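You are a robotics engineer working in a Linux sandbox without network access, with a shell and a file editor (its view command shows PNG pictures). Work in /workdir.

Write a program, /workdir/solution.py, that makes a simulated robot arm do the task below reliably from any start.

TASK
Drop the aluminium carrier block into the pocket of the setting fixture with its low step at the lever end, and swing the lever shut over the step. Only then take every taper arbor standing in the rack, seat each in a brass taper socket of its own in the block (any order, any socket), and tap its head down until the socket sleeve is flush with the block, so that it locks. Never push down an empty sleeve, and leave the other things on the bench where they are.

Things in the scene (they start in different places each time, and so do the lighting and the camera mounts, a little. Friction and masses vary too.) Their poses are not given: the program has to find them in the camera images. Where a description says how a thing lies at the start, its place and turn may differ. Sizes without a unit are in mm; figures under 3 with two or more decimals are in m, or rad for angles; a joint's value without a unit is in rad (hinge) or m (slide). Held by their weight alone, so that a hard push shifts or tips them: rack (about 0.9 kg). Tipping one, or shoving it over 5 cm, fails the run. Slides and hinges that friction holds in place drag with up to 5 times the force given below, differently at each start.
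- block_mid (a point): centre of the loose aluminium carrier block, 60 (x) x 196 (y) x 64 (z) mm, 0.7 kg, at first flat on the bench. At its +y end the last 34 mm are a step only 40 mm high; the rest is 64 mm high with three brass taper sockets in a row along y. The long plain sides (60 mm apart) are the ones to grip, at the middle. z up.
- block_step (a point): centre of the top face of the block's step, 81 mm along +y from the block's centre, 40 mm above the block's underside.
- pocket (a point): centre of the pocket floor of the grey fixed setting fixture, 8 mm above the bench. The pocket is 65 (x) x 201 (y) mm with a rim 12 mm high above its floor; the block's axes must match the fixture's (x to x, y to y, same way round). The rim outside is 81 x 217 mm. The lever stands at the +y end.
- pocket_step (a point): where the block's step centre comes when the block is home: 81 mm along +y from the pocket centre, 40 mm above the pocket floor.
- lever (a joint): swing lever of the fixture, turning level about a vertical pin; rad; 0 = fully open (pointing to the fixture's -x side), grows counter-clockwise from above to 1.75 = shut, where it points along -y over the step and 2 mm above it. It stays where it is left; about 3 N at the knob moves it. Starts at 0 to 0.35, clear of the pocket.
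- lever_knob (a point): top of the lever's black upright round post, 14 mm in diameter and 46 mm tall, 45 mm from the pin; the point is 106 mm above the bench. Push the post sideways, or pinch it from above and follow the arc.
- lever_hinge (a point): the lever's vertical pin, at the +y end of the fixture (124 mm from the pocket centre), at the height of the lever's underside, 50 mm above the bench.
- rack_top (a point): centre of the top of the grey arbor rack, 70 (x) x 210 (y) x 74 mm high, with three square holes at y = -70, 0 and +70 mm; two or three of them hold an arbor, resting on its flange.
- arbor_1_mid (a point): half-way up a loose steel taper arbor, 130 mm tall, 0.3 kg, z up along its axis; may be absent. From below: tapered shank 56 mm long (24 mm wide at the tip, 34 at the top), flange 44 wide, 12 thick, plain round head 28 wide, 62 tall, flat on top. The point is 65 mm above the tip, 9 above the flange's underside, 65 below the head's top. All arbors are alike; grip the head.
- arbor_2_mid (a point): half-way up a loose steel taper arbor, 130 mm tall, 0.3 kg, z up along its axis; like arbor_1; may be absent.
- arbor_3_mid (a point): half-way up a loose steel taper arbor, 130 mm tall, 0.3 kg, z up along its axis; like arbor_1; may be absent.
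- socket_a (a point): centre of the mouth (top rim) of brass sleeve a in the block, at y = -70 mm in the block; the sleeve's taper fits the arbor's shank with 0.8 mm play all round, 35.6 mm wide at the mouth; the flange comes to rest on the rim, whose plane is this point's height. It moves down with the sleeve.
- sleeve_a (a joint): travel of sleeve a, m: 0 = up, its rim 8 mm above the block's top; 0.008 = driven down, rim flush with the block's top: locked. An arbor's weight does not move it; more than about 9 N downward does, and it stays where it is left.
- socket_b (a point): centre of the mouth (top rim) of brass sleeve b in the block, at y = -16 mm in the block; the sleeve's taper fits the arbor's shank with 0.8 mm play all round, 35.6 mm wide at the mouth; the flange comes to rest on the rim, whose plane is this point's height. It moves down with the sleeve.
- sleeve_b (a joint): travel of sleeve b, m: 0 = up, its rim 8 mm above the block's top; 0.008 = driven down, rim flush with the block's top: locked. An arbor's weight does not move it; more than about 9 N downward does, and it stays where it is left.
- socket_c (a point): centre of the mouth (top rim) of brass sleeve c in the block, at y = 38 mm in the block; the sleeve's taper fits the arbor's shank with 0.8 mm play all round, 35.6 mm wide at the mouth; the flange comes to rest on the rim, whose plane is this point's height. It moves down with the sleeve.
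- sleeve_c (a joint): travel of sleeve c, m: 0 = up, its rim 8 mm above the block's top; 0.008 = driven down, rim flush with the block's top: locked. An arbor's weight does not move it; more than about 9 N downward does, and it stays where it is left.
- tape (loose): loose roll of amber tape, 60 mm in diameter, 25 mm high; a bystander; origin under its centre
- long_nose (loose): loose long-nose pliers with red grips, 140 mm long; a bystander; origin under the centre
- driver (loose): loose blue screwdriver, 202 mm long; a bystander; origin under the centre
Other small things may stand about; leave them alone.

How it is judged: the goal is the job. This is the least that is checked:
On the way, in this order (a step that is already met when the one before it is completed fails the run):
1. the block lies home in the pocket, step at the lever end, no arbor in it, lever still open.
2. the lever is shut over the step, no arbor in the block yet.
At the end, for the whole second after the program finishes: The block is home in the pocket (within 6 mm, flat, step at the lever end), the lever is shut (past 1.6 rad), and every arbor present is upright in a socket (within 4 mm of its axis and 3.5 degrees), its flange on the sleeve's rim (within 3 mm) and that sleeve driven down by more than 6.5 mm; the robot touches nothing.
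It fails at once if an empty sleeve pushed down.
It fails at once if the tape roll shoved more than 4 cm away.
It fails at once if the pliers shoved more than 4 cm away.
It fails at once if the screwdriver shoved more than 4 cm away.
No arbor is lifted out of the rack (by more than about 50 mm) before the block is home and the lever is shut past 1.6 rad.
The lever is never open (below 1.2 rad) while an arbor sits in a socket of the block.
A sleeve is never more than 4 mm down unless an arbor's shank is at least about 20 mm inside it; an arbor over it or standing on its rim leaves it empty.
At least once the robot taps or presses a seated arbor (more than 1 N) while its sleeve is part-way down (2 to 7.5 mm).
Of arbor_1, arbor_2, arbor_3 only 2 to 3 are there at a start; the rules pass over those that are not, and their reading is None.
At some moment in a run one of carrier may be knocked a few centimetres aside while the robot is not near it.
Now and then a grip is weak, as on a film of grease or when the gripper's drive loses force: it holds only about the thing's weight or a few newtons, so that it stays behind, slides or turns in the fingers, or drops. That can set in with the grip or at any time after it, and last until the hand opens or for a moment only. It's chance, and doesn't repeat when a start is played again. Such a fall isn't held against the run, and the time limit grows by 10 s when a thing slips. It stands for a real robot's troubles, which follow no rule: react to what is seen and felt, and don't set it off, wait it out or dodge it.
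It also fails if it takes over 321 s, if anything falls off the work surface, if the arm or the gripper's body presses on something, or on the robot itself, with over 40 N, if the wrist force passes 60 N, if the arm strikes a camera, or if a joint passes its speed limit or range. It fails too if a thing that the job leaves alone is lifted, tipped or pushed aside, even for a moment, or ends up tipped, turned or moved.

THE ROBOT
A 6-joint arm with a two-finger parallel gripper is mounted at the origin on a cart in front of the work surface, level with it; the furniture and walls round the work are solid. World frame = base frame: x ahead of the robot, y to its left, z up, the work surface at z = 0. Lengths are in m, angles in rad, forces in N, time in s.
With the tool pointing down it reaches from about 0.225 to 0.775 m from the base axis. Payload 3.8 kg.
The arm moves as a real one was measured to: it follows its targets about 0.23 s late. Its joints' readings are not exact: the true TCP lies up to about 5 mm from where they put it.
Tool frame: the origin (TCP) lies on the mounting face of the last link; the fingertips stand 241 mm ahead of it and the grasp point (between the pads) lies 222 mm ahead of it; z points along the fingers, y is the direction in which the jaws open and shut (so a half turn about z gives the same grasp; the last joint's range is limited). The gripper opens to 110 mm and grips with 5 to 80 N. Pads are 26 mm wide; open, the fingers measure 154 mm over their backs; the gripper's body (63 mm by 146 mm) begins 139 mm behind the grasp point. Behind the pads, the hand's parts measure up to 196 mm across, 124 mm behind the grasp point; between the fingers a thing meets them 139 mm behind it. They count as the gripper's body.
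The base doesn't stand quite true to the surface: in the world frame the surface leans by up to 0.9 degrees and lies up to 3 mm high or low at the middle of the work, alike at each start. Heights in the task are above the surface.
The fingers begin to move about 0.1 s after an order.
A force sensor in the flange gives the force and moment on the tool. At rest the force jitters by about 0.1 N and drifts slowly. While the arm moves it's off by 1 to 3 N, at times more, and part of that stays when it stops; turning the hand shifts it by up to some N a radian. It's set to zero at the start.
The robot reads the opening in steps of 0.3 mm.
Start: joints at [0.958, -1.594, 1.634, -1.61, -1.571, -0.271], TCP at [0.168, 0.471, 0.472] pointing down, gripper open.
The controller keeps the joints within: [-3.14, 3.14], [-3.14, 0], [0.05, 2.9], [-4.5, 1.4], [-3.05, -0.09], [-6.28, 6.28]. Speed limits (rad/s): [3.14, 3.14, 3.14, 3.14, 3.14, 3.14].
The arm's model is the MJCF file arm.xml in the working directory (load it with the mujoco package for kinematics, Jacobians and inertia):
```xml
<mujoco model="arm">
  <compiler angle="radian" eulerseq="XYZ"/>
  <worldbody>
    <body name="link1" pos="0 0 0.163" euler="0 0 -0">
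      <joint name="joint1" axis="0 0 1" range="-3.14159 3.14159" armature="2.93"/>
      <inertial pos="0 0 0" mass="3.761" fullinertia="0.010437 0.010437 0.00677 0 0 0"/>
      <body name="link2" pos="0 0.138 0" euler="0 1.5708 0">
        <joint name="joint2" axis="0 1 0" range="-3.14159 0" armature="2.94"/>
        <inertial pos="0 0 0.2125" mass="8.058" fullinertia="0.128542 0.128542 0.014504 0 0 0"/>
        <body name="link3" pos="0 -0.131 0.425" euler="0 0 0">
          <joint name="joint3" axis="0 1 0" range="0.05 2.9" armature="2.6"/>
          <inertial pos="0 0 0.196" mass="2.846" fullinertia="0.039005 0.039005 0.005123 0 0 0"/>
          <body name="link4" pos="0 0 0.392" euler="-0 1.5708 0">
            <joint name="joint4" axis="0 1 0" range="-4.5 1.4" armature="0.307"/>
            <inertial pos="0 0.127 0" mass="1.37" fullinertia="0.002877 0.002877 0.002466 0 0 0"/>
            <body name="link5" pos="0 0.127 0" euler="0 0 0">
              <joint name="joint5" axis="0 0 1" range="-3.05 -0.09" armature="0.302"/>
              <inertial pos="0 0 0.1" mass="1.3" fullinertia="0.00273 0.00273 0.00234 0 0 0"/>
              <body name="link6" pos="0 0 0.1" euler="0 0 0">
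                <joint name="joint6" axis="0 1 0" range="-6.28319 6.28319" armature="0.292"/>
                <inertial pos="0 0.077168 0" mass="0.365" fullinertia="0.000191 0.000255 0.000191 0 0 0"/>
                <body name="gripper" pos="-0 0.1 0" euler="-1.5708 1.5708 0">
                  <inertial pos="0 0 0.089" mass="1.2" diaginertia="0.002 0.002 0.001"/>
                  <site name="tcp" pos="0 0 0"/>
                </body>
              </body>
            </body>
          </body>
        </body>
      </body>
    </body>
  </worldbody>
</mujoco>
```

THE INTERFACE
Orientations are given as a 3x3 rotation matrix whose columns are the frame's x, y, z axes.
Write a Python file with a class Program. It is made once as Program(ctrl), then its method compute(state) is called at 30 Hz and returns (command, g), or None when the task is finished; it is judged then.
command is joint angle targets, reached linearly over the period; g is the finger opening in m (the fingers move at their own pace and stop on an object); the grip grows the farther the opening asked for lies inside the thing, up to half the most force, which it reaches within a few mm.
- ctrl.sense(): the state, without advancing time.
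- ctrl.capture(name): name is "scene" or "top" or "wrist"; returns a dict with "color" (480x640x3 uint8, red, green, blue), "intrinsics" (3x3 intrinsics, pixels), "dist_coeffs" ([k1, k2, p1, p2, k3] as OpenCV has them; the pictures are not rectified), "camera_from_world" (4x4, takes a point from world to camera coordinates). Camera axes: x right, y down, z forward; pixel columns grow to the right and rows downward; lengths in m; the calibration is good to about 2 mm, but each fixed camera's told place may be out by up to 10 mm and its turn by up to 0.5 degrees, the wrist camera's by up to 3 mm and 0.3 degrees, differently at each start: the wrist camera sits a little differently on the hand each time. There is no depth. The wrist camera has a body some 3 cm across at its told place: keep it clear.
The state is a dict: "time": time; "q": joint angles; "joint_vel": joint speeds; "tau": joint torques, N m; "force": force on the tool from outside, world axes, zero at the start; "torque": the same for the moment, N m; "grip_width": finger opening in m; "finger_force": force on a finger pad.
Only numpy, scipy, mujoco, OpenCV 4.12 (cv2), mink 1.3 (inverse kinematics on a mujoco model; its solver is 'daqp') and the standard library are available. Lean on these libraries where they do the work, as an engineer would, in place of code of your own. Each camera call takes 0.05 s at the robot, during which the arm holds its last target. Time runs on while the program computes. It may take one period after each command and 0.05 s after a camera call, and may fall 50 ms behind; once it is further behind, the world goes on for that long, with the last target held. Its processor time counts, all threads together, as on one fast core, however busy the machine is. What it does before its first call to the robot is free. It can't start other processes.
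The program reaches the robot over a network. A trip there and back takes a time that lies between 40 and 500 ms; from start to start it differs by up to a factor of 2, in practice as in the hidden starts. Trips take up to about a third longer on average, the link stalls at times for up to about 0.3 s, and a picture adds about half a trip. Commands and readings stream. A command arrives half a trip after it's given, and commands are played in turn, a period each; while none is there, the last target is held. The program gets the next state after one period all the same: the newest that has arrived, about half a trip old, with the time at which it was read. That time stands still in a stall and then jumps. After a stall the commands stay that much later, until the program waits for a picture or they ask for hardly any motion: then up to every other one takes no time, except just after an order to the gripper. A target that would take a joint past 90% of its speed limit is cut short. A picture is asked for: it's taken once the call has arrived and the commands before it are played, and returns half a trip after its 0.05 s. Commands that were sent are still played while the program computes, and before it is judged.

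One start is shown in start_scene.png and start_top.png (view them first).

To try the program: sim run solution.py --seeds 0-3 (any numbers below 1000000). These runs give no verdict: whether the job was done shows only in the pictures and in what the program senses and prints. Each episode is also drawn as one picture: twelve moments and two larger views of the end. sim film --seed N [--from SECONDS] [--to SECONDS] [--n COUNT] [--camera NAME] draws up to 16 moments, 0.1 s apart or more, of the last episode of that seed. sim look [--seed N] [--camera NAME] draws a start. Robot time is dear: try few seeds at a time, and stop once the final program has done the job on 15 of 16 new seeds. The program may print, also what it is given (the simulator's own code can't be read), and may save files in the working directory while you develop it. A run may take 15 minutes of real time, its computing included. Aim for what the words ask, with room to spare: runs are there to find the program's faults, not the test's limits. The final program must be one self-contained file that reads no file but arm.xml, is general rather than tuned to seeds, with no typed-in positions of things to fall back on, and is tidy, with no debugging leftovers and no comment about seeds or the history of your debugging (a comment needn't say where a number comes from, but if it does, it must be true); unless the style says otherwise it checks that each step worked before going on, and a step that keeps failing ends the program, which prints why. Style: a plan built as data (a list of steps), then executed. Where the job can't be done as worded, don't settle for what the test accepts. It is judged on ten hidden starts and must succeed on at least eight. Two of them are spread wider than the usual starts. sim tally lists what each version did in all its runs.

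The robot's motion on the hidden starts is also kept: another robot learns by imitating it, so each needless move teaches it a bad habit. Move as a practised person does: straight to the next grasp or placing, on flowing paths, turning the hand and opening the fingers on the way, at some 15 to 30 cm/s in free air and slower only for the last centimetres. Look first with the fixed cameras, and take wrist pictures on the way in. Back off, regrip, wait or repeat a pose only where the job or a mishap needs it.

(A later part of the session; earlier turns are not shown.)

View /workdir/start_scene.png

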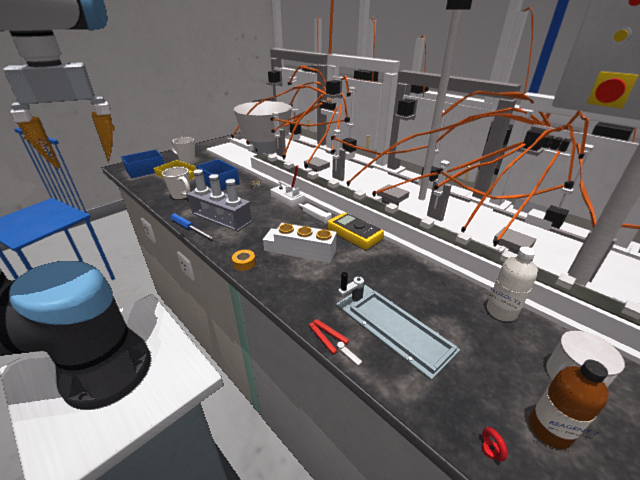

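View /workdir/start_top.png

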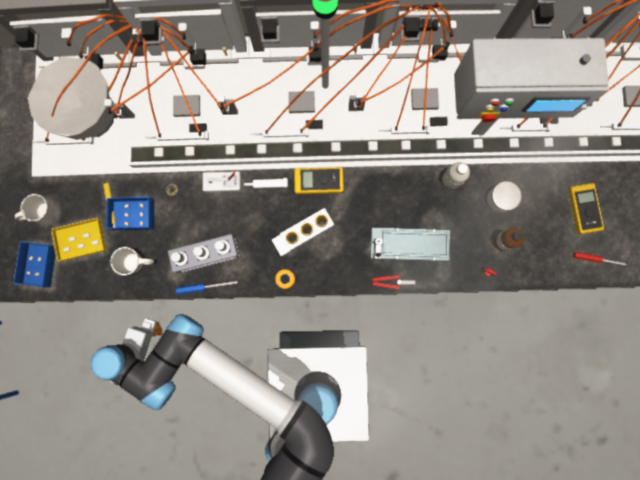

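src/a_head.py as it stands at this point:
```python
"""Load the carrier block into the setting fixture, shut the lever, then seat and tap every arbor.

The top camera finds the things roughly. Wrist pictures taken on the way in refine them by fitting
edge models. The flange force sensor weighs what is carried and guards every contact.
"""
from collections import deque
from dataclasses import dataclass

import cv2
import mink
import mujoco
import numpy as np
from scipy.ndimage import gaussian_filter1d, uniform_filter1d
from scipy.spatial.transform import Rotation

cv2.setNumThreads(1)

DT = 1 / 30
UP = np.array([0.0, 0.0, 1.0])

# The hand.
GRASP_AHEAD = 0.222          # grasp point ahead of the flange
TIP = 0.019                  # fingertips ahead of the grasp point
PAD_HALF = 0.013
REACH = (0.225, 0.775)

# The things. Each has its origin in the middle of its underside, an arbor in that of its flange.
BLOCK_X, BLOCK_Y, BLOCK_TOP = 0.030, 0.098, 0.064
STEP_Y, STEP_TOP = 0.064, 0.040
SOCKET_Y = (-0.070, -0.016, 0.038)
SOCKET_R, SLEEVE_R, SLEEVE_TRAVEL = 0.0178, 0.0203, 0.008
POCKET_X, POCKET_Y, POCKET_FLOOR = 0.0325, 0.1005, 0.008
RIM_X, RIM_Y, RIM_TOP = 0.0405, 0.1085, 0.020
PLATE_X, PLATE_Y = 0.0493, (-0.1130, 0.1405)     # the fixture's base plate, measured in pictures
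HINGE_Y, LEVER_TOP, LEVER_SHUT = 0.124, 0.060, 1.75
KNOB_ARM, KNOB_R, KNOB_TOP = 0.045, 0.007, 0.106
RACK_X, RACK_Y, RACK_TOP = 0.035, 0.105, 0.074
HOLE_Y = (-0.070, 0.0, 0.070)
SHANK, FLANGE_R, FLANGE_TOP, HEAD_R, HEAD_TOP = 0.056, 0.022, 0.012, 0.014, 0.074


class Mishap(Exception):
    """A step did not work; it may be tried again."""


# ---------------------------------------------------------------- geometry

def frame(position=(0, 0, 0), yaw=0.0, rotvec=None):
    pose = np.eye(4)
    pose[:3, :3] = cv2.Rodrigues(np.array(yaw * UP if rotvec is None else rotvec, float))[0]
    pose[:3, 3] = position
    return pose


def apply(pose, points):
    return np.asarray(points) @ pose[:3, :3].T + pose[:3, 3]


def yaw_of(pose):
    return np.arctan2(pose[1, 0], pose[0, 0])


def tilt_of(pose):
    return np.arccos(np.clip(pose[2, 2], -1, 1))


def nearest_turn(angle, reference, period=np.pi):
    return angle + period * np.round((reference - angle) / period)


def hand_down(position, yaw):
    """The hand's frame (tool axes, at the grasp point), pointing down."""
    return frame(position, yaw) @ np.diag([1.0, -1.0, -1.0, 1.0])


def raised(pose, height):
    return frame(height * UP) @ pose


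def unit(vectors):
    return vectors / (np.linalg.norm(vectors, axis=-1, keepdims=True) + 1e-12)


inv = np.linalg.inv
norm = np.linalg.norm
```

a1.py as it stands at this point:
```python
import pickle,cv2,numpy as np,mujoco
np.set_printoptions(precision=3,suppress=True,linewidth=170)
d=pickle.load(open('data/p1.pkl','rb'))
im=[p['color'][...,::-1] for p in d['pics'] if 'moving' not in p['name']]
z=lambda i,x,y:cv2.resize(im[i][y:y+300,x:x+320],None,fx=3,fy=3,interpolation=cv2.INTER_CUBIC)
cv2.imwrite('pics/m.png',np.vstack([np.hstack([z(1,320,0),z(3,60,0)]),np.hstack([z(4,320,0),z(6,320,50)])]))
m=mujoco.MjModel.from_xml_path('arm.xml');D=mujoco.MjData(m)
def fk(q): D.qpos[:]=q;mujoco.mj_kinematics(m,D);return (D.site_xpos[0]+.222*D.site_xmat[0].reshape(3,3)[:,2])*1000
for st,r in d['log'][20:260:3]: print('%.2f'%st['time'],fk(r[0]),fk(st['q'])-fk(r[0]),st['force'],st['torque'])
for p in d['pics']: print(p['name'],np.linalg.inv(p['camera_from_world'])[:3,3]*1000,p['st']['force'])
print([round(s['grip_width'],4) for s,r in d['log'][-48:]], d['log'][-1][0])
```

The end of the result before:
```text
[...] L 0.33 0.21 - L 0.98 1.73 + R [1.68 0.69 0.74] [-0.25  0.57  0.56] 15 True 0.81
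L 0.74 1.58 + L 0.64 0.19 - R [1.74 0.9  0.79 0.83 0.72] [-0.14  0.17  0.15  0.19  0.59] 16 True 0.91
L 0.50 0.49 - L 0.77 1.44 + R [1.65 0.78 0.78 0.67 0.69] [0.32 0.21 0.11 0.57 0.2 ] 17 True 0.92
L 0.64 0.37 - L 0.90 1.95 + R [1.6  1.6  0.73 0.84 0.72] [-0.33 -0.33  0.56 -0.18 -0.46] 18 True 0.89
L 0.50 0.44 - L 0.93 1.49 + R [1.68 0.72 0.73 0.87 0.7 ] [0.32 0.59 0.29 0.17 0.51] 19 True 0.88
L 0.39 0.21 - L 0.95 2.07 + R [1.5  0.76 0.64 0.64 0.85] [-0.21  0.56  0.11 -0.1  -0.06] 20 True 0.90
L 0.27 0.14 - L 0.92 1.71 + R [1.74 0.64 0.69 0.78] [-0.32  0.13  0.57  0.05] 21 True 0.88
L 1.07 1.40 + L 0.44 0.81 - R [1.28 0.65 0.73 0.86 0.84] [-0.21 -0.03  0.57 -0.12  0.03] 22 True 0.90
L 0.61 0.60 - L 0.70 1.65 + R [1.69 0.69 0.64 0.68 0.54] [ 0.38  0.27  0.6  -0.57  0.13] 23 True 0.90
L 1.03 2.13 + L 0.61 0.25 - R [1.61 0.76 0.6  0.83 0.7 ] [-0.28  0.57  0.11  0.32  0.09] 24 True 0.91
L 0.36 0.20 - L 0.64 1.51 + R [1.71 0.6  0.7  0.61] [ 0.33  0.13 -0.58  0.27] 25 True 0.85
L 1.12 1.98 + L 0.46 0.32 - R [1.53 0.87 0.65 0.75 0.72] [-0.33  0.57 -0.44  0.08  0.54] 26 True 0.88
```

```bash
cd /workdir; cat > src/c_arm.py <<'E'
# ---------------------------------------------------------------- the arm

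FAST, SLOW, TURN_RATE = 0.28, 0.07, 1.6
SERVO_LAG = 0.08             # the part of the arm's lag that is made up for by leading the targets


@dataclass
class Via:
    """A hand pose on a path, the speed towards it, and a finger opening to order on the way to it."""
    pose: np.ndarray
    speed: float = FAST
    opening: float = None


class Arm:
    """Paths, fingers and senses. Whatever takes time is a generator of (joint targets, opening)."""

    def __init__(self, ctrl):
        self.ctrl = ctrl
        model = mujoco.MjModel.from_xml_path("arm.xml")
        self.ordered, self.measured = mink.Configuration(model), mink.Configuration(model)
        self.task = mink.FrameTask("tcp", "site", position_cost=1.0, orientation_cost=1.0)
        self.limits = [mink.ConfigurationLimit(model, min_distance_from_limits=0.03)]
        self.forces = deque(maxlen=6)
        self.update(ctrl.sense())
        self.ordered.update(self.state["q"])
        self.opening = min(self.state["grip_width"], 0.11)
        self.correction = self.camera_from_hand = None

    def update(self, state):
        self.state = state
        self.measured.update(state["q"])
        self.forces.append(state["force"])

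    @staticmethod
    def hand_of(configuration):
        return configuration.get_transform_frame_to_world("tcp", "site").as_matrix() @ frame(GRASP_AHEAD * UP)

    @property
    def hand(self):
        return self.hand_of(self.measured)

    @property
    def target(self):
        return self.hand_of(self.ordered)

    @property
    def force(self):
        return np.median(self.forces, axis=0)

    @property
    def width(self):
        return self.state["grip_width"]

    def calibrate_camera(self):
        shot = self.ctrl.capture("wrist")
        self.correction = wrist_correction(shot, self.hand, self.width)
        self.camera_from_hand = self.correction @ shot["camera_from_world"] @ self.hand

    def look(self):
        shot = self.ctrl.capture("wrist")
        self.update(self.ctrl.sense())
        return Picture(shot, self.correction, self.camera_from_hand, self.width)

    def last_joint_at(self, position, turn):
        """Roughly where the last joint stands once the hand has gone to a position, turning by so much."""
        here = self.target[:2, 3]
        return self.ordered.q[5] + np.arctan2(position[1], position[0]) - np.arctan2(here[1], here[0]) - turn

    def command(self, pose, lead=0.0):
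        before = self.ordered.q
        self.task.set_target(mink.SE3.from_matrix(pose @ frame(-GRASP_AHEAD * UP)))
        for _ in range(2):
            self.ordered.integrate_inplace(mink.solve_ik(self.ordered, [self.task], 1.0, "daqp", 1e-5, limits=self.limits), 1.0)
        return self.ordered.q + (self.ordered.q - before) * lead / DT, self.opening

    def move(self, *vias, watch=None, blend=7):
        """One flowing path through the vias, corners rounded. watch is called every period."""
        def coordinates(pose):
            return np.r_[pose[:3, 3], Rotation.from_matrix(pose[:3, :3] * [1, -1, -1]).as_euler("ZYX")]

        knots, times = [coordinates(self.target)], [0.0]
        for via in vias:
            knot = coordinates(via.pose)
            knot[3] = nearest_turn(knot[3], knots[-1][3], 2 * np.pi)
            last_joint = self.last_joint_at(knot, knot[3] - knots[0][3])
            if abs(last_joint) > 6.0:
                knot[3] += 2 * np.pi * np.sign(last_joint)
            step = knot - knots[-1]
            times.append(times[-1] + max(norm(step[:3]) / via.speed, norm(step[3:]) / TURN_RATE, 1e-3))
            knots.append(knot)
        clock = np.arange(2 - blend, np.ceil(times[-1] / DT) + blend) * DT
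        path = np.stack([np.interp(clock, times, column) for column in np.transpose(knots)], axis=1)
        for _ in range(2):
            path = uniform_filter1d(path, blend, axis=0, mode="nearest")
        for now, point in zip(clock, path):
            for via in vias[:max(1, np.searchsorted(times, now))]:
                self.opening = self.opening if via.opening is None else via.opening
            if watch:
                watch()
            pose = frame(point[:3], rotvec=Rotation.from_euler("ZYX", point[3:]).as_rotvec()) @ hand_down(0, 0.0)
            yield self.command(pose, SERVO_LAG)

    def hold(self, seconds, until=lambda: False):
        for _ in range(round(seconds / DT)):
            if until():
                return
            yield self.ordered.q, self.opening

    def settle(self, within=0.0005):
        """Hold until the readings show the arm at its target."""
        yield from self.hold(1.2, lambda: norm((self.hand - self.target)[:3, 3]) < within)

    def grip(self, width, squeeze=0.010):
        """Close on a thing of a known width."""
        self.opening = width - squeeze
        yield from self.hold(1.8, lambda: self.width < width + 0.002 and self.state["finger_force"] > 1)
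        if abs(self.width - width) > 0.004:
            raise Mishap(f"the fingers closed to {self.width * 1000:.0f} mm, not {width * 1000:.0f}")

    def release(self, opening):
        held = self.width
        self.opening = opening
        yield from self.hold(0.25, lambda: self.width > held + 0.002)


E
cat > src/d_task.py <<'E'
# ---------------------------------------------------------------- the job

BLOCK_GRIP = 0.040           # height of the grasp point on the block
ARBOR_GRIP = 0.040           # and on an arbor
KNOB_GRIP = 0.105            # and on the lever's knob: the fingertips stay above the sleeves
CLEARANCE = 0.022
TRIES = 4


@dataclass
class Step:
    """An entry of the plan. After a mishap the plan is resumed so many steps back."""
    name: str
    action: callable
    back: int = 0
    failures: int = 0


class Program:
    def __init__(self, ctrl):
        self.ctrl = ctrl
        self.arm = Arm(ctrl)
        self.block = self.fixture = self.rack = None
        self.lever = 0.2
        self.waiting = []        # poses of the arbors in the rack
        self.seated = {}         # poses of the arbors in the block, by the socket's y
        self.run = self.execute([
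            Step("survey the bench", self.survey),
            Step("grasp the block", self.grasp_block),
            Step("drop the block into the pocket", self.place_block, back=1),
            Step("shut the lever", self.shut_lever),
            Step("find the arbors", self.inspect_rack),
            Step("withdraw", self.withdraw),
        ])

    def compute(self, state):
        self.arm.update(state)
        return next(self.run, None)

    def execute(self, plan):
        """Work through the plan. A step may return further steps, which come next."""
        index = 0
        while index < len(plan):
            step = plan[index]
            try:
                further = yield from step.action()
            except Mishap as mishap:
                step.failures += 1
                print(f"{self.arm.state['time']:5.1f} s  {step.name}: {mishap}")
                if step.failures == TRIES:
                    print(f"Giving up: could not {step.name} in {TRIES} tries.")
                    return
                index -= step.back
            else:
                print(f"{self.arm.state['time']:5.1f} s  {step.name}: done")
                index += 1
                plan[index:index] = further or []

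    # ---- what is known of the bench

    def things(self):
        return [("fixture", self.fixture), ("lever", lever_pose(self.fixture, self.lever)), ("block", self.block),
                *(("arbor", pose) for pose in [*self.waiting, *self.seated.values()])]

    def clear_height(self, start, end, radius):
        """How high the underside of a load of some radius must be to pass straight from start to end."""
        tops = [(apply(lever_pose(self.fixture, self.lever), (KNOB_ARM, 0, KNOB_TOP)), KNOB_R)]
        tops += [(apply(pose, HEAD_TOP * UP), FLANGE_R) for pose in [*self.waiting, *self.seated.values()]]
        path = np.linspace(start[:2, 3], end[:2, 3], 60)
        heights = [top[2] for top, size in tops if norm(path - top[:2], axis=1).min() < radius + size + 0.012]
        return max([POCKET_FLOOR + BLOCK_TOP + SLEEVE_TRAVEL, *heights]) + CLEARANCE

    def over_to(self, goal, hang, radius, opening=None):
        """Vias up and across to above a goal, for a load that hangs so far below the grasp point."""
        start = self.arm.target
        height = self.clear_height(start, goal, radius) + hang
        up, over = (raised(pose, max(height - pose[2, 3], 0)) for pose in (start, goal))
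        return [Via(up), Via(over, opening=opening)]

    def across(self, thing, point):
        """The hand at a point of a thing, jaws along the thing's x, turned as little as possible."""
        return hand_down(apply(thing, point), nearest_turn(yaw_of(thing) + np.pi / 2, yaw_of(self.arm.target)))

    def holding(self, width):
        def watch():
            if self.arm.width < width - 0.005:
                raise Mishap("it slipped out of the fingers")
        return watch

    def refine(self, picture, kind, model, pose, reach, turns=(0.0,), others=()):
        """A standing thing's pose from a wrist picture, starting from a guess."""
        def seen(at):
            return picture.in_sight(model, at, [*others, (kind, at)] if kind else others)

        pose = picture.search(seen(pose), pose, reach, turns)
        pose, share = picture.fit(seen(pose), pose, STANDING)
        if share < 0.5:
            raise Mishap(f"the {kind or 'rack'} is not seen where it should be")
        return pose

    def find_held(self, picture, kind, model, expected):
        """The pose of the thing in the fingers, which may have slid or turned about the jaws' axis."""
        shifts = np.array([frame((x, 0, z)) for x in np.arange(-0.006, 0.007, 0.002) for z in np.arange(-0.004, 0.05, 0.004)])
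        turns = np.array([frame(rotvec=(0, pitch, 0)) for pitch in np.radians(np.arange(-32, 33, 2))])
        pose = picture.hand @ expected
        for wide in (False, True):
            if wide:
                candidates = (picture.hand @ turns[:, None] @ shifts @ expected).reshape(-1, 4, 4)
                pose = candidates[np.argmax(picture.scores(picture.in_sight(model, pose, [(kind, pose)]), pose, candidates, 3.0))]
            pose, share = picture.fit(picture.in_sight(model, pose, [(kind, pose)]), pose, (0.0005, 0.003, 0.003, 0.03, 0.002, 0.003), (8, 5, 3, 2))
            if share > 0.7:
                return pose
        raise Mishap(f"the {kind} is not seen in the fingers")

    # ---- the steps

    def survey(self):
        top = Picture(self.ctrl.capture("top"))
        self.arm.calibrate_camera()
        self.block = find_block(top)
        if self.block is None:
            raise Mishap("the block is not in sight")
        self.fixture = find_fixture(top)
        self.rack = find_rack(top, [self.block, self.fixture])
        self.waiting = [self.rack @ frame((0, y, RACK_TOP)) for y in HOLE_Y]
        yield from self.arm.hold(DT)

    def grasp_block(self):
        arm = self.arm
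        view = self.across(self.block, (0, 0, 0.19))
        turn = nearest_turn(yaw_of(view) - yaw_of(arm.target), 0) + nearest_turn(yaw_of(self.fixture) - yaw_of(self.block), 0, 2 * np.pi)
        if abs(arm.last_joint_at(self.fixture[:3, 3], turn)) > 4.4:
            view = view @ frame(yaw=np.pi)
        yield from arm.move(Via(view, opening=0.085))
        picture = arm.look()
        guess = find_block(picture)
        self.block = self.refine(picture, "block", BLOCK_EDGES, self.block if guess is None else guess, 0.006, (-0.03, 0, 0.03))
        grasp = self.across(self.block, (0, 0, BLOCK_GRIP))
        yield from arm.move(Via(raised(grasp, 0.08)), Via(raised(grasp, 0.02)), Via(grasp, 0.12))
        yield from arm.grip(2 * BLOCK_X)
        self.held = inv(arm.target) @ self.block

    def place_block(self):
        arm = self.arm
        watch = self.holding(2 * BLOCK_X)
        home = self.fixture @ frame(POCKET_FLOOR * UP) @ inv(self.held)
        side = np.sign(-home[:2, 1] @ home[:2, 3])
        view = hand_down(apply(home, (-0.03, 0.01 + side * 0.105, -0.09)), yaw_of(home))
        yield from arm.move(*self.over_to(view, BLOCK_GRIP, 0.103), watch=watch)
        picture = arm.look()
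        watch()
        self.block = self.find_held(picture, "block", BLOCK_EDGES, self.held)
        self.held = inv(picture.hand) @ self.block
        self.fixture = self.refine(picture, "fixture", PLATE_EDGES, self.fixture, 0.03, others=self.things()[1:3])
        home = self.fixture @ frame(POCKET_FLOOR * UP) @ inv(self.held)
        free = arm.force
        yield from arm.move(Via(raised(home, arm.target[2, 3] - home[2, 3] - 0.015)), Via(raised(home, 0.03)), Via(raised(home, 0.010), SLOW), watch=watch)
        yield from arm.settle()
        if arm.force[2] - free[2] > 4:
            raise Mishap("the block rests on the rim")
        yield from arm.move(Via(raised(home, 0.002), SLOW), blend=5)
        yield from arm.release(0.075)
        self.block = self.fixture @ frame(POCKET_FLOOR * UP)

    def shut_lever(self):
        arm = self.arm
        shut_yaw = yaw_of(self.across(self.fixture, (0, 0, 0)))

        def at_knob(angle):
            return hand_down(apply(lever_pose(self.fixture, angle), (KNOB_ARM, 0, KNOB_GRIP)), shut_yaw + 0.6 * (angle - LEVER_SHUT))

        yield from arm.move(*self.over_to(raised(at_knob(self.lever), 0.045), TIP, 0.05))
        picture = arm.look()
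        self.block = self.refine(picture, "block", BLOCK_EDGES, self.block, 0.006, others=self.things()[:2])
        self.lever, contrast = find_lever(picture, self.fixture, np.arange(-0.1, 1.9, 0.02))
        grasp = at_knob(self.lever)
        yield from arm.move(Via(grasp, 0.15, 0.032), blend=5)
        arm.opening = 2 * KNOB_R + 0.002
        yield from arm.move(*(Via(at_knob(a), 0.08) for a in np.linspace(self.lever, LEVER_SHUT - 0.02, 12)[1:]))
        yield from arm.hold(0.1)
        self.lever, contrast = find_lever(arm.look(), self.fixture, np.arange(-0.1, 1.9, 0.02))
        yield from arm.release(0.04)
        if self.lever < 1.63:
            raise Mishap(f"it stands at {self.lever:.2f} rad")

    def inspect_rack(self):
        arm = self.arm
        view = self.across(self.rack, (0, 0, 0.22))
        yield from arm.move(Via(raised(arm.target, 0.06)), Via(view, opening=0.07))
        picture = arm.look()
        self.rack = self.refine(picture, None, RACK_EDGES, self.rack, 0.03, (-0.02, 0, 0.02))
        places = [self.rack @ frame((0, y, RACK_TOP)) for y in HOLE_Y]
        self.waiting = []
        for place in places:
            model = picture.in_sight(ARBOR_EDGES, place, [("arbor", pose) for pose in places])
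            pose, share = picture.fit(model, picture.search(model, place, 0.004, step=0.001), UPRIGHT, (3, 2))
            if share > 0.6:
                self.waiting.append(pose)
        if len(self.waiting) < 2:
            raise Mishap("fewer than two arbors are seen")
        return [step for n in range(1, len(self.waiting) + 1) for step in (
            Step(f"grasp arbor {n}", self.grasp_arbor),
            Step(f"seat arbor {n}", self.seat_arbor, back=1),
            Step(f"tap arbor {n} down", self.tap_arbor))]

    def grasp_arbor(self):
        arm = self.arm
        self.waiting.sort(key=lambda pose: norm(pose[:2, 3] - self.block[:2, 3]))
        arbor = self.waiting[0]
        grasp = self.across(arbor, ARBOR_GRIP * UP)
        yield from arm.move(*self.over_to(grasp, TIP, 0.05, 0.048), Via(raised(grasp, 0.02)), Via(grasp, 0.12))
        yield from arm.grip(2 * HEAD_R)
        self.held = inv(arm.target) @ self.waiting.pop(0)

    def seat_arbor(self):
        arm = self.arm
        watch = self.holding(2 * HEAD_R)
        self.socket = max((y for y in SOCKET_Y if y not in self.seated), key=lambda y: norm(apply(self.block, (0, y, 0)) - self.rack[:3, 3]))
        mouth = (0, self.socket, BLOCK_TOP + SLEEVE_TRAVEL)
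        yield from arm.move(*self.over_to(self.across(self.block, mouth), ARBOR_GRIP + SHANK, 0.017), watch=watch)
        picture = arm.look()
        watch()
        arbor = self.find_held(picture, "arbor", ARBOR_EDGES, self.held)
        self.held = inv(picture.hand) @ arbor
        others = [thing for thing in self.things() if thing[0] != "block"] + [("arbor", arbor)]
        self.block = self.refine(picture, "block", BLOCK_EDGES, self.block, 0.006, others=others)
        seat = frame(apply(self.block, mouth), yaw_of(arbor))
        home = seat @ inv(self.held)
        yield from arm.move(Via(raised(home, SHANK + 0.012), 0.15), Via(raised(home, 0.015), 0.15), Via(raised(home, 0.002), SLOW), watch=watch)
        yield from arm.release(0.04)
        self.seated[self.socket] = seat

    def tap_arbor(self):
        arm = self.arm
        touch = self.across(self.block, (0, self.socket, BLOCK_TOP + SLEEVE_TRAVEL + HEAD_TOP + TIP))
        yield from arm.move(Via(raised(touch, 0.008)), blend=5)
        arm.opening = 0.004
        yield from arm.hold(0.5)
        free = arm.force[2]
        for depth in np.arange(-0.008, 0.016, 0.00008):
            yield arm.command(raised(touch, -depth))
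            if arm.state["force"][2] - free > 42:
                break
        yield from arm.move(Via(raised(touch, 0.008)), blend=3)

    def withdraw(self):
        yield from self.arm.move(Via(self.across(self.block, (0, 0, 0.21)), opening=0.07))
        self.arm.look()
E
cat > src/z_dev.py <<'E'


# ---- development wrapper
import pickle as _pk, time as _tm, traceback as _tb, hashlib as _hl
np.set_printoptions(precision=1, suppress=True, linewidth=170)
_LOG = dict(shots=[], log=[], fits=[], text=[])
def _ps(T): return f'{T[:3,3]*1000} tilt {np.degrees(T[:2,2])} yaw {np.degrees(yaw_of(T)):.1f}'
_print = print
def print(*a):
    _LOG['text'].append(' '.join(map(str, a)))
    if not str(a[0]).endswith('done') or 'withdraw' in str(a[0]): _print(*a)
_fit = Picture.fit
def _fit2(self, model, pose, *a):
    T, s = _fit(self, model, pose, *a)
    _LOG['fits'].append((len(_LOG['shots']) - 1, self.project(apply(T, model[:, :3]))))
    _LOG['text'].append(f"      fit pic{len(_LOG['shots'])-1} n={len(model)} share={s:.2f} {_ps(T)}" + (f"  | hand {_ps(inv(self.hand)@T)}" if self.fingers else ''))
    return T, s
Picture.fit = _fit2
_fl = find_lever
def find_lever(*a):
    r = _fl(*a); _LOG['text'].append(f'      lever {r[0]:.2f} {r[1]:.2f}'); return r
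class _Ctrl:
    def __init__(s, c, p): s.c = c; s.p = p
    def sense(s): return s.c.sense()
    def capture(s, n):
        r = s.c.capture(n)
        know = {k: _pk.loads(_pk.dumps(v)) for k, v in vars(s.p).items() if k not in ('ctrl', 'arm', 'run')}
        _LOG['shots'].append(dict(r, name=n, st=s.c.sense(), know=know, cal=(s.p.arm.correction, s.p.arm.camera_from_hand))); return r
_P = Program
class Program(_P):
    def __init__(s, c): super().__init__(_Ctrl(c, s))
    def compute(s, st):
        try: r = super().compute(st)
        except Exception: print(_tb.format_exc()); r = None
        _LOG['log'].append((st, s.arm.target[:3, 3], s.arm.hand[:3, 3], s.arm.opening))
        if r is None:
            name = 'data/r_' + _hl.md5(_LOG['shots'][0]['camera_from_world'].round(4).tobytes()).hexdigest()[:5] + '.pkl'
            _pk.dump(_LOG, open(name, 'wb')); _print('LOG', name)
        return r
E
cat > go.sh <<'E'
#!/bin/bash
# usage: go.sh seeds [extra dev file]
cd /workdir
cat src/a_head.py src/b_vision.py src/c_arm.py src/d_task.py > solution.py
cat solution.py src/z_dev.py $2 > dev.py
sim run dev.py --seeds $1 > last.txt 2>&1
python - <<'P'
import re,os
s=None
for l in open('last.txt'):
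    m=re.match(r'seed (\d+):',l)
    if m: s=m[1]
    m=re.search(r'LOG (\S+)',l)
    if m: os.replace(m[1],f'data/s{s}.pkl')
    elif 'printed:' not in l: print(l.replace('(forces smoothed over 0.04 s; joint_speed as a share of its limit)',''),end='')
P
E
chmod +x go.sh
cat > show.py <<'E'
import pickle,sys,cv2,numpy as np
np.set_printoptions(precision=1,suppress=True,linewidth=170,floatmode='fixed')
d=pickle.load(open(f'data/s{sys.argv[1]}.pkl','rb'))
if len(sys.argv)>2:
    a,b=map(float,sys.argv[2:4]); k=int(sys.argv[4]) if len(sys.argv)>4 else 3
    for st,t,h,g in d['log'][::k]:
        if a<=st['time']<=b: print('%.2f'%st['time'],t*1000,h*1000,'F',st['force'],'g %.1f %.1f %.1f'%(g*1000,st['grip_width']*1000,st['finger_force']))
else:
    print('\n'.join(d['text']))
    im=[cv2.undistort(s['color'],s['intrinsics'],np.array(s['dist_coeffs']))[...,::-1].copy() for s in d['shots']]
    for i,p in d['fits']:
        for u in p:
            if 0<u[0]<638 and 0<u[1]<478: im[i][int(u[1]):int(u[1])+2,int(u[0]):int(u[0])+2]=(0,0,255)
    for i,a in enumerate(im): cv2.putText(a,'%d t=%.1f'%(i,d['shots'][i]['st']['time']),(5,20),0,.7,(0,255,0),2)
    im=im[2:]; im+=[im[0]*0]*(-len(im)%3)
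    cv2.imwrite('pics/m.png',np.vstack([np.hstack(im[i:i+3]) for i in range(0,len(im),3)]))
E
echo "TRIES=1" > once.py; time ./go.sh 0 once.py; python show.py 0
```

View /workdir/pics/m.png

```text
seed 0: ran (9.29 s, 0.25 s of it while the program computed)
  peaks : {'wrist_N': 10.5, 'joint_speed': 0.4}
      7.9 s  drop the block into the pocket: the block rests on the rim
    Giving up: could not drop the block into the pocket in 1 tries.
seed 0 drawn, picture: /workdir/pics/film_4_0.png
1 run
      fit pic1 n=150 share=1.00 [167.6 470.1 251.8] tilt [-0.1  0. ] yaw -109.5
      fit pic1 n=224 share=1.00 [ 501.7 -160.5    0. ] tilt [-0.  0.] yaw 167.4
      fit pic1 n=224 share=1.00 [ 495.7 -187.3    0. ] tilt [-0.  0.] yaw -12.6
      lever 0.00 0.68
      lever 0.35 0.87
      fit pic1 n=174 share=0.75 [548.6 251.4   0. ] tilt [-0. -0.] yaw 161.4
      fit pic1 n=174 share=0.33 [538.7 576.1   0. ] tilt [-0. -0.] yaw 94.4
      fit pic1 n=174 share=0.29 [491.5 160.6  -0. ] tilt [0. 0.] yaw 132.8
      fit pic1 n=174 share=0.45 [621.1 312.4  -0. ] tilt [-0. -0.] yaw 92.6
      fit pic1 n=174 share=0.52 [600.5 199.9  -0. ] tilt [0. 0.] yaw 76.9
      fit pic1 n=174 share=0.39 [592.4 166.3   0. ] tilt [-0.  0.] yaw 83.0
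  0.6 s  survey the bench: done
      fit pic2 n=356 share=0.96 [430.1 120.2   2.5] tilt [ 0.2 -0.1] yaw 34.3  | hand [  7.8   4.7 188.3] tilt [ 0.2 -0. ] yaw -90.6
  4.0 s  grasp the block: done
      fit pic3 n=250 share=0.90 [ 391.  -125.4  169. ] tilt [ 0.2 -0.1] yaw -11.4  | hand [-0.5  0.  40.4] tilt [-0.  -0.1] yaw -89.9
      fit pic3 n=58 share=0.98 [ 491.5 -193.1   -0. ] tilt [-0. -0.] yaw -12.8  | hand [  46.1 -112.2  209.2] tilt [-0.   0.1] yaw -88.5
  7.9 s  drop the block into the pocket: the block rests on the rim
Giving up: could not drop the block into the pocket in 1 tries.

real	0m52.425s
user	0m0.123s
sys	0m0.053s
```

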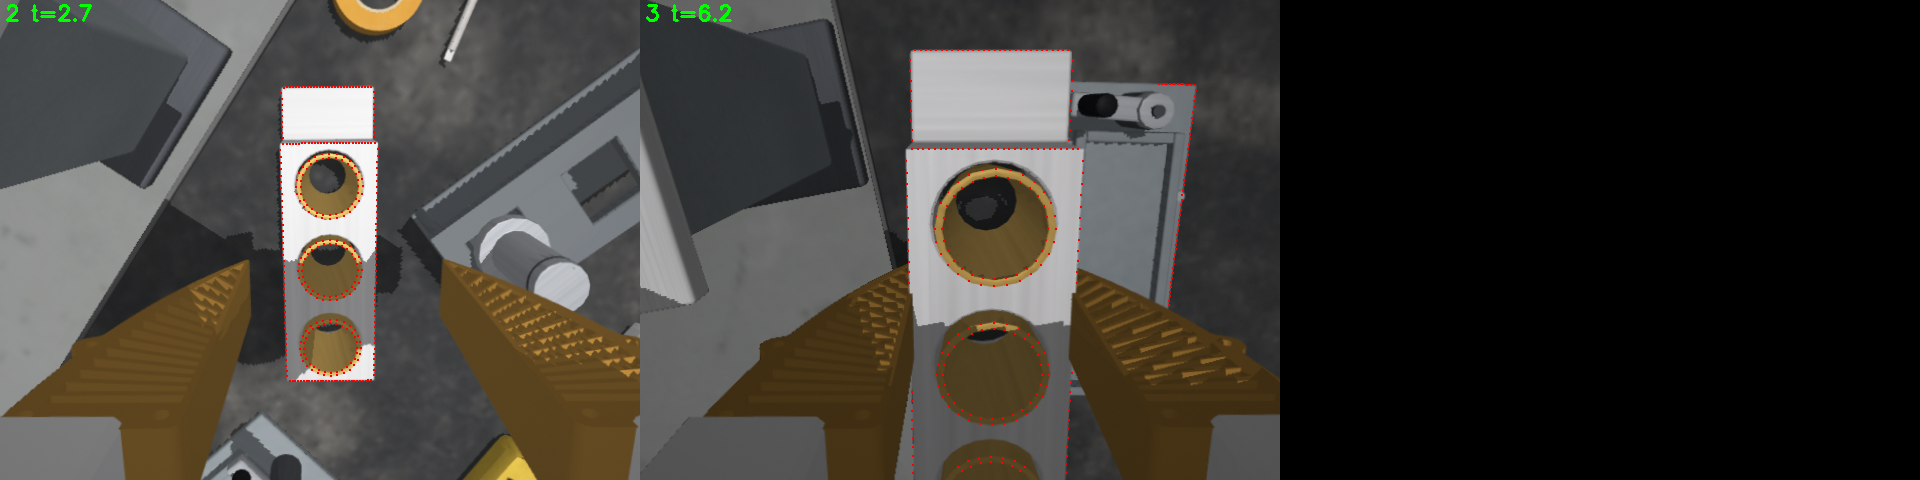

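```bash
cd /workdir; python show.py 0 3.4 4.8 2; python show.py 0 7.2 8 1; cat > t6.py <<'E'
exec(open('src/a_head.py').read()+open('src/b_vision.py').read())
import pickle,glob,time
from scipy.optimize import least_squares
np.set_printoptions(precision=2,suppress=True,linewidth=170)
d=pickle.load(open('data/p1.pkl','rb')); e=pickle.load(open('data/s0.pkl','rb')); pickle.dump(e,open('data/first0.pkl','wb'))
C,M=e['shots'][2]['cal']; k=e['shots'][2]['know']
O=[('block',BLOCK_EDGES,k['block']),('fixture',PLATE_EDGES,k['fixture']),('rack',RACK_EDGES,k['rack'])]
m=mujoco.MjModel.from_xml_path('arm.xml');cf=mink.Configuration(m)
def fk(q): cf.update(q); return cf.get_transform_frame_to_world('tcp','site').as_matrix()@frame((0,0,.222))
obs=[]
for i,sh in enumerate(d['pics'][3:16:2]+e['shots'][2:4]):
    p=Picture(sh,C,M,sh['st']['grip_width'])
    q=least_squares(lambda q:(fk(q)-p.hand).ravel(),sh['st']['q']).x
    for j,(n,mo,T) in enumerate(O):
        if i==8 and j!=1: continue
        th=lambda T:([(n,T)] if n!='rack' else [])+([('block',p.hand@sh['know']['held'])] if i==8 else [])
        v=p.in_sight(mo,T,th(T))
        if len(v)<.22*len(mo): continue
        T=p.search(v,T,.012); v=p.in_sight(mo,T,th(T)); T,s=p.fit(v,T,[.005,.005,.005,.03,.03,.03])
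        print(i,n,p.hand[:3,3]*1000,round(np.degrees(yaw_of(p.hand))),T[:3,3]*1000,np.degrees(T[:2,2]),round(np.degrees(yaw_of(T)),2),round(s,2))
        if s>.8:
            px,nr=p.outline(v,T); off=np.arange(-3,3.01,.1)
            g=cv2.GaussianBlur(p.color,(0,0),.7); pr=px[:,None]+off[:,None]*nr[:,None]
            st=p.edge_strength(sample(g,pr-nr[:,None]),sample(g,pr+nr[:,None]),v[:,9:]); ok=st.max(1)>6
            obs.append((q,j,v[ok],(px+off[st.argmax(1)][:,None]*nr)[ok],nr[ok]))
K=sh['intrinsics']
def res(x,sig,rep=False):
    z=x*sig; r=[]
    for q,j,v,px,nr in obs:
        P=v[:,:3].copy()
        if j==1: P[:,0]+=v[:,6]*z[33]; P[:,1]+=np.maximum(v[:,7],0)*z[34]
        X=apply(M@frame(z[18:21],rotvec=z[21:24])@inv(fk(q+z[24:30]))@O[j][2]@frame(z[6*j:6*j+3],rotvec=z[6*j+3:6*j+6]),P)
        n=X[:,:2]/X[:,2:]; u=n*(1+z[30]+z[31]*(n*n).sum(1)[:,None])*K[0,0]+K[:2,2]
        a=((u-px)*nr).sum(1); r.append(a/np.sqrt(1+np.abs(a)/.5))
    if rep: print([round(float(np.median(np.abs(a))),2) for a in r])
    return np.r_[np.concatenate(r),x*.7]
for name,jo,intr in (('none',1e-9,1e-9),('intr',1e-9,.02),('joints',.01,1e-9),('both',.01,.02)):
    sig=np.r_[([.02]*3+[.03]*3)*3,[.002]*3,[.004]*3,[jo]*6,intr,intr,1,.002,.005]
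    s=least_squares(res,np.zeros(35),args=(sig,),max_nfev=30); z=s.x*sig; print(name,s.cost); res(s.x,sig,1)
    print(' mount',z[18:21]*1000,np.degrees(z[21:24]),'joints',np.degrees(z[24:30]),'intr%',z[30:32]*100,'plate',z[33:]*1000, 'z',z[[2,8,14]]*1000)
E
python t6.py
```

```text
3.42 [430.2 120.1  56.1] [431.4 120.6 110.8] F [-9.5 -2.7  0.3] g 85.0 84.9 0.0
3.48 [430.2 120.1  48.9] [431.1 120.3  93.9] F [-8.6 -1.6 -0.7] g 85.0 84.9 0.0
3.55 [430.2 120.1  44.9] [430.9 120.2  78.7] F [-8.4 -3.0 -1.5] g 85.0 84.9 0.0
3.62 [430.2 120.1  43.1] [430.6 120.1  66.2] F [-8.9 -2.7 -1.7] g 85.0 84.9 0.0
3.68 [430.2 120.1  42.5] [430.3 120.1  56.8] F [-8.6 -2.3 -0.8] g 85.0 84.9 0.0
3.75 [430.2 120.1  42.5] [430.2 120.0  50.5] F [-13.9  -5.1   9.5] g 50.0 84.9 5.8
3.82 [430.2 120.1  42.5] [430.2 119.9  46.7] F [-9.6 -3.8  1.7] g 50.0 84.9 1.4
3.88 [430.2 120.1  42.5] [430.2 119.9  44.7] F [-12.6  -5.4   4.9] g 50.0 84.9 3.2
3.95 [430.2 120.1  42.5] [430.2 119.9  43.7] F [-9.2 -2.5  0.5] g 50.0 82.1 0.3
4.02 [430.2 120.1  42.5] [430.2 120.1  43.0] F [-9.0 -1.9  0.1] g 50.0 62.7 0.0
4.08 [430.2 120.1  43.2] [430.2 120.1  42.9] F [-11.4  -2.1   6.7] g 50.0 58.2 40.0
4.15 [430.2 120.1  46.3] [430.3 120.1  42.8] F [-12.5  -1.9   8.7] g 50.0 58.2 40.0
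4.22 [430.2 120.1  53.1] [430.3 120.1  42.9] F [-11.7  -2.1   7.7] g 50.0 58.2 40.0
4.28 [430.2 120.1  64.9] [430.1 120.1  43.1] F [-8.0 -2.2 -8.8] g 50.0 58.2 40.0
4.34 [430.2 120.1  80.5] [429.4 120.1  44.3] F [ -9.4  -2.4 -10.6] g 50.0 58.2 40.0
4.42 [430.2 120.1  98.5] [429.2 120.1  49.4] F [ -9.2  -1.8 -10.8] g 50.0 58.2 40.0
4.47 [430.2 120.1 117.1] [429.3 120.1  56.9] F [ -8.6  -1.6 -11.3] g 50.0 58.2 40.0
4.55 [430.2 120.1 135.8] [429.5 120.1  70.7] F [ -8.2  -1.5 -10.9] g 50.0 58.2 40.0
4.62 [430.2 120.1 154.4] [429.8 120.1  86.2] F [-8.9 -2.7 -9.6] g 50.0 58.2 40.0
4.68 [430.1 119.3 172.3] [430.2 120.1 103.4] F [-9.1 -3.9 -8.5] g 50.0 58.2 40.0
4.74 [429.6 116.2 187.8] [430.4 120.1 119.1] F [-8.5 -3.0 -8.7] g 50.0 58.2 40.0
7.22 [ 491.3 -193.6   77.7] [ 490.1 -192.9  130.9] F [-1.3  0.8 -8.4] g 50.0 58.2 40.0
7.25 [ 491.3 -193.6   73.8] [ 490.5 -193.1  122.4] F [-1.5  0.3 -9.5] g 50.0 58.2 40.0
7.28 [ 491.3 -193.6   70.5] [ 490.6 -193.1  114.1] F [-1.0  0.1 -9.3] g 50.0 58.2 40.0
7.32 [ 491.3 -193.6   67.8] [ 490.7 -193.2  106.4] F [-0.9  0.6 -9.2] g 50.0 58.2 40.0
7.35 [ 491.3 -193.6   65.6] [ 490.8 -193.2   99.1] F [-0.5  0.3 -8.9] g 50.0 58.2 40.0
7.38 [ 491.3 -193.6   63.7] [ 490.8 -193.2   94.2] F [-0.8  0.5 -9.7] g 50.0 58.2 40.0
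7.42 [ 491.3 -193.6   62.2] [ 490.8 -193.2   86.8] F [-2.1  0.5 -9.5] g 50.0 58.2 40.0
7.45 [ 491.3 -193.6   60.9] [ 490.8 -193.2   81.8] F [-1.4  0.9 -9.7] g 50.0 58.2 40.0
7.48 [ 491.3 -193.6   59.9] [ 490.8 -193.2   77.5] F [-1.3  0.8 -9.5] g 50.0 58.2 40.0
7.52 [ 491.3 -193.6   59.2] [ 490.8 -193.2   73.8] F [-1.1  0.5 -9.3] g 50.0 58.2 40.0
7.55 [ 491.3 -193.6   58.8] [ 490.8 -193.2   70.6] F [-1.0  0.7 -9.2] g 50.0 58.2 40.0
7.58 [ 491.3 -193.6   58.5] [ 490.8 -193.2   67.9] F [-0.8  0.4 -9.4] g 50.0 58.2 40.0
7.61 [ 491.3 -193.6   58.4] [ 490.8 -193.2   66.2] F [-1.4  0.5 -9.2] g 50.0 58.2 40.0
7.65 [ 491.3 -193.6   58.4] [ 490.8 -193.1   63.8] F [-1.5  0.1 -8.9] g 50.0 58.2 40.0
7.68 [ 491.3 -193.6   58.4] [ 490.8 -193.1   62.2] F [-1.8  0.4 -8.7] g 50.0 58.2 40.0
7.72 [ 491.3 -193.6   58.4] [ 490.8 -193.2   61.0] F [-1.1  0.6 -8.9] g 50.0 58.2 40.0
7.74 [ 491.3 -193.6   58.4] [ 490.8 -193.2   60.3] F [-1.3  1.2 -7.8] g 50.0 58.2 40.0
7.78 [ 491.3 -193.6   58.4] [ 490.9 -193.2   59.6] F [-2.6  2.7  4.0] g 50.0 58.2 40.0
7.81 [ 491.3 -193.6   58.4] [ 491.0 -193.3   59.4] F [-2.5  2.0  5.3] g 50.0 58.2 40.0
7.85 [ 491.3 -193.6   58.4] [ 491.2 -193.5   59.3] F [-0.2  0.4  2.0] g 50.0 58.2 40.0
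7.88 [ 491.3 -193.6   58.4] [ 491.2 -193.5   58.9] F [-0.0  0.1 -8.3] g 50.0 58.2 40.0
7.92 [ 491.3 -193.6   58.4] [ 491.2 -193.3   58.5] F [ 1.4  0.7 -8.0] g 50.0 58.2 40.0
0 rack [480.64 354.66 189.98] -168 [544.78 249.69   2.38] [-0.04 -0.29] 161.39 0.98
1 block [547.33  39.72 189.98] -151 [430.94 121.31   3.31] [0.16 0.01] 34.51 0.89
1 fixture [547.33  39.72 189.98] -151 [ 493.04 -187.38    1.42] [ 0.64 -0.08] -12.82 0.94
1 rack [547.33  39.72 189.98] -151 [546.35 248.76   2.22] [ 0.52 -0.3 ] 161.39 0.9
2 block [547.37  39.67 119.99] -61 [430.63 121.61   2.42] [ 0.22 -0.35] 34.37 0.96
2 fixture [547.37  39.67 119.99] -61 [ 493.09 -187.64    0.03] [ 0.2  -0.36] -12.72 0.91
3 fixture [ 401.26 -316.07  139.98] -90 [ 492.58 -194.51   -1.85] [0.34 0.02] -12.9 0.98
4 fixture [ 511.09 -296.15  139.98] -90 [ 493.5  -193.08   -0.61] [ 1.21 -0.09] -12.88 1.0
5 fixture [ 511.25 -316.09  139.98] 0 [ 493.69 -194.81   -1.16] [ 0.31 -0.11] -12.85 0.91
6 fixture [ 431.23 -316.08  139.98] 90 [ 493.85 -194.42   -0.43] [ 0.42 -0.48] -12.86 0.95
7 block [429.69 129.36 190.79] -56 [429.65 120.07   2.59] [ 0.54 -0.03] 34.32 0.97
7 fixture [429.69 129.36 190.79] -56 [ 491.62 -191.47    0.07] [ 0.16 -0.26] -12.67 0.93
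7 rack [429.69 129.36 190.79] -56 [546.85 246.91   0.39] [-0.01 -0.02] 161.44 0.87
8 fixture [ 390.93 -125.95  209.37] -101 [ 491.51 -193.09   -0.09] [ 0.01 -0.04] -12.82 0.99
none 183.27282350302156
[0.37, 0.25, 0.63, 0.26, 0.23, 0.74, 0.19, 0.24, 0.33, 0.28, 0.27, 0.78, 0.14, 0.44]
 mount [-0.52  0.45 -0.14] [-0.01  0.41  0.34] joints [ 0. -0. -0.  0.  0.  0.] intr% [0. 0.] plate [0.77 2.89] z [ 1.66 -5.08  1.71]
intr 182.88407179268785
[0.35, 0.25, 0.61, 0.24, 0.23, 0.69, 0.2, 0.23, 0.32, 0.28, 0.29, 0.79, 0.17, 0.41]
 mount [-0.44  0.48 -0.12] [0.01 0.41 0.34] joints [-0.  0. -0.  0.  0.  0.] intr% [0.03 0.51] plate [0.78 2.83] z [ 1.25 -5.54  1.21]
joints 149.83606974646057
[0.12, 0.26, 0.29, 0.09, 0.23, 0.72, 0.24, 0.22, 0.31, 0.27, 0.25, 0.64, 0.11, 0.29]
 mount [-0.64 -0.18 -0.07] [-0.32  0.3   0.06] joints [-0.03 -0.16  0.25  0.13  0.08 -0.41] intr% [ 0. -0.] plate [0.6  2.01] z [ 1.25 -3.91  1.84]
both 149.47499526533315
[0.12, 0.26, 0.28, 0.1, 0.23, 0.71, 0.2, 0.2, 0.31, 0.27, 0.24, 0.66, 0.12, 0.29]
 mount [-0.74 -0.16 -0.06] [-0.32  0.3   0.07] joints [-0.03 -0.12  0.25  0.12  0.08 -0.41] intr% [-0.21  0.39] plate [0.6  1.99] z [ 1.44 -3.73  1.86]
```

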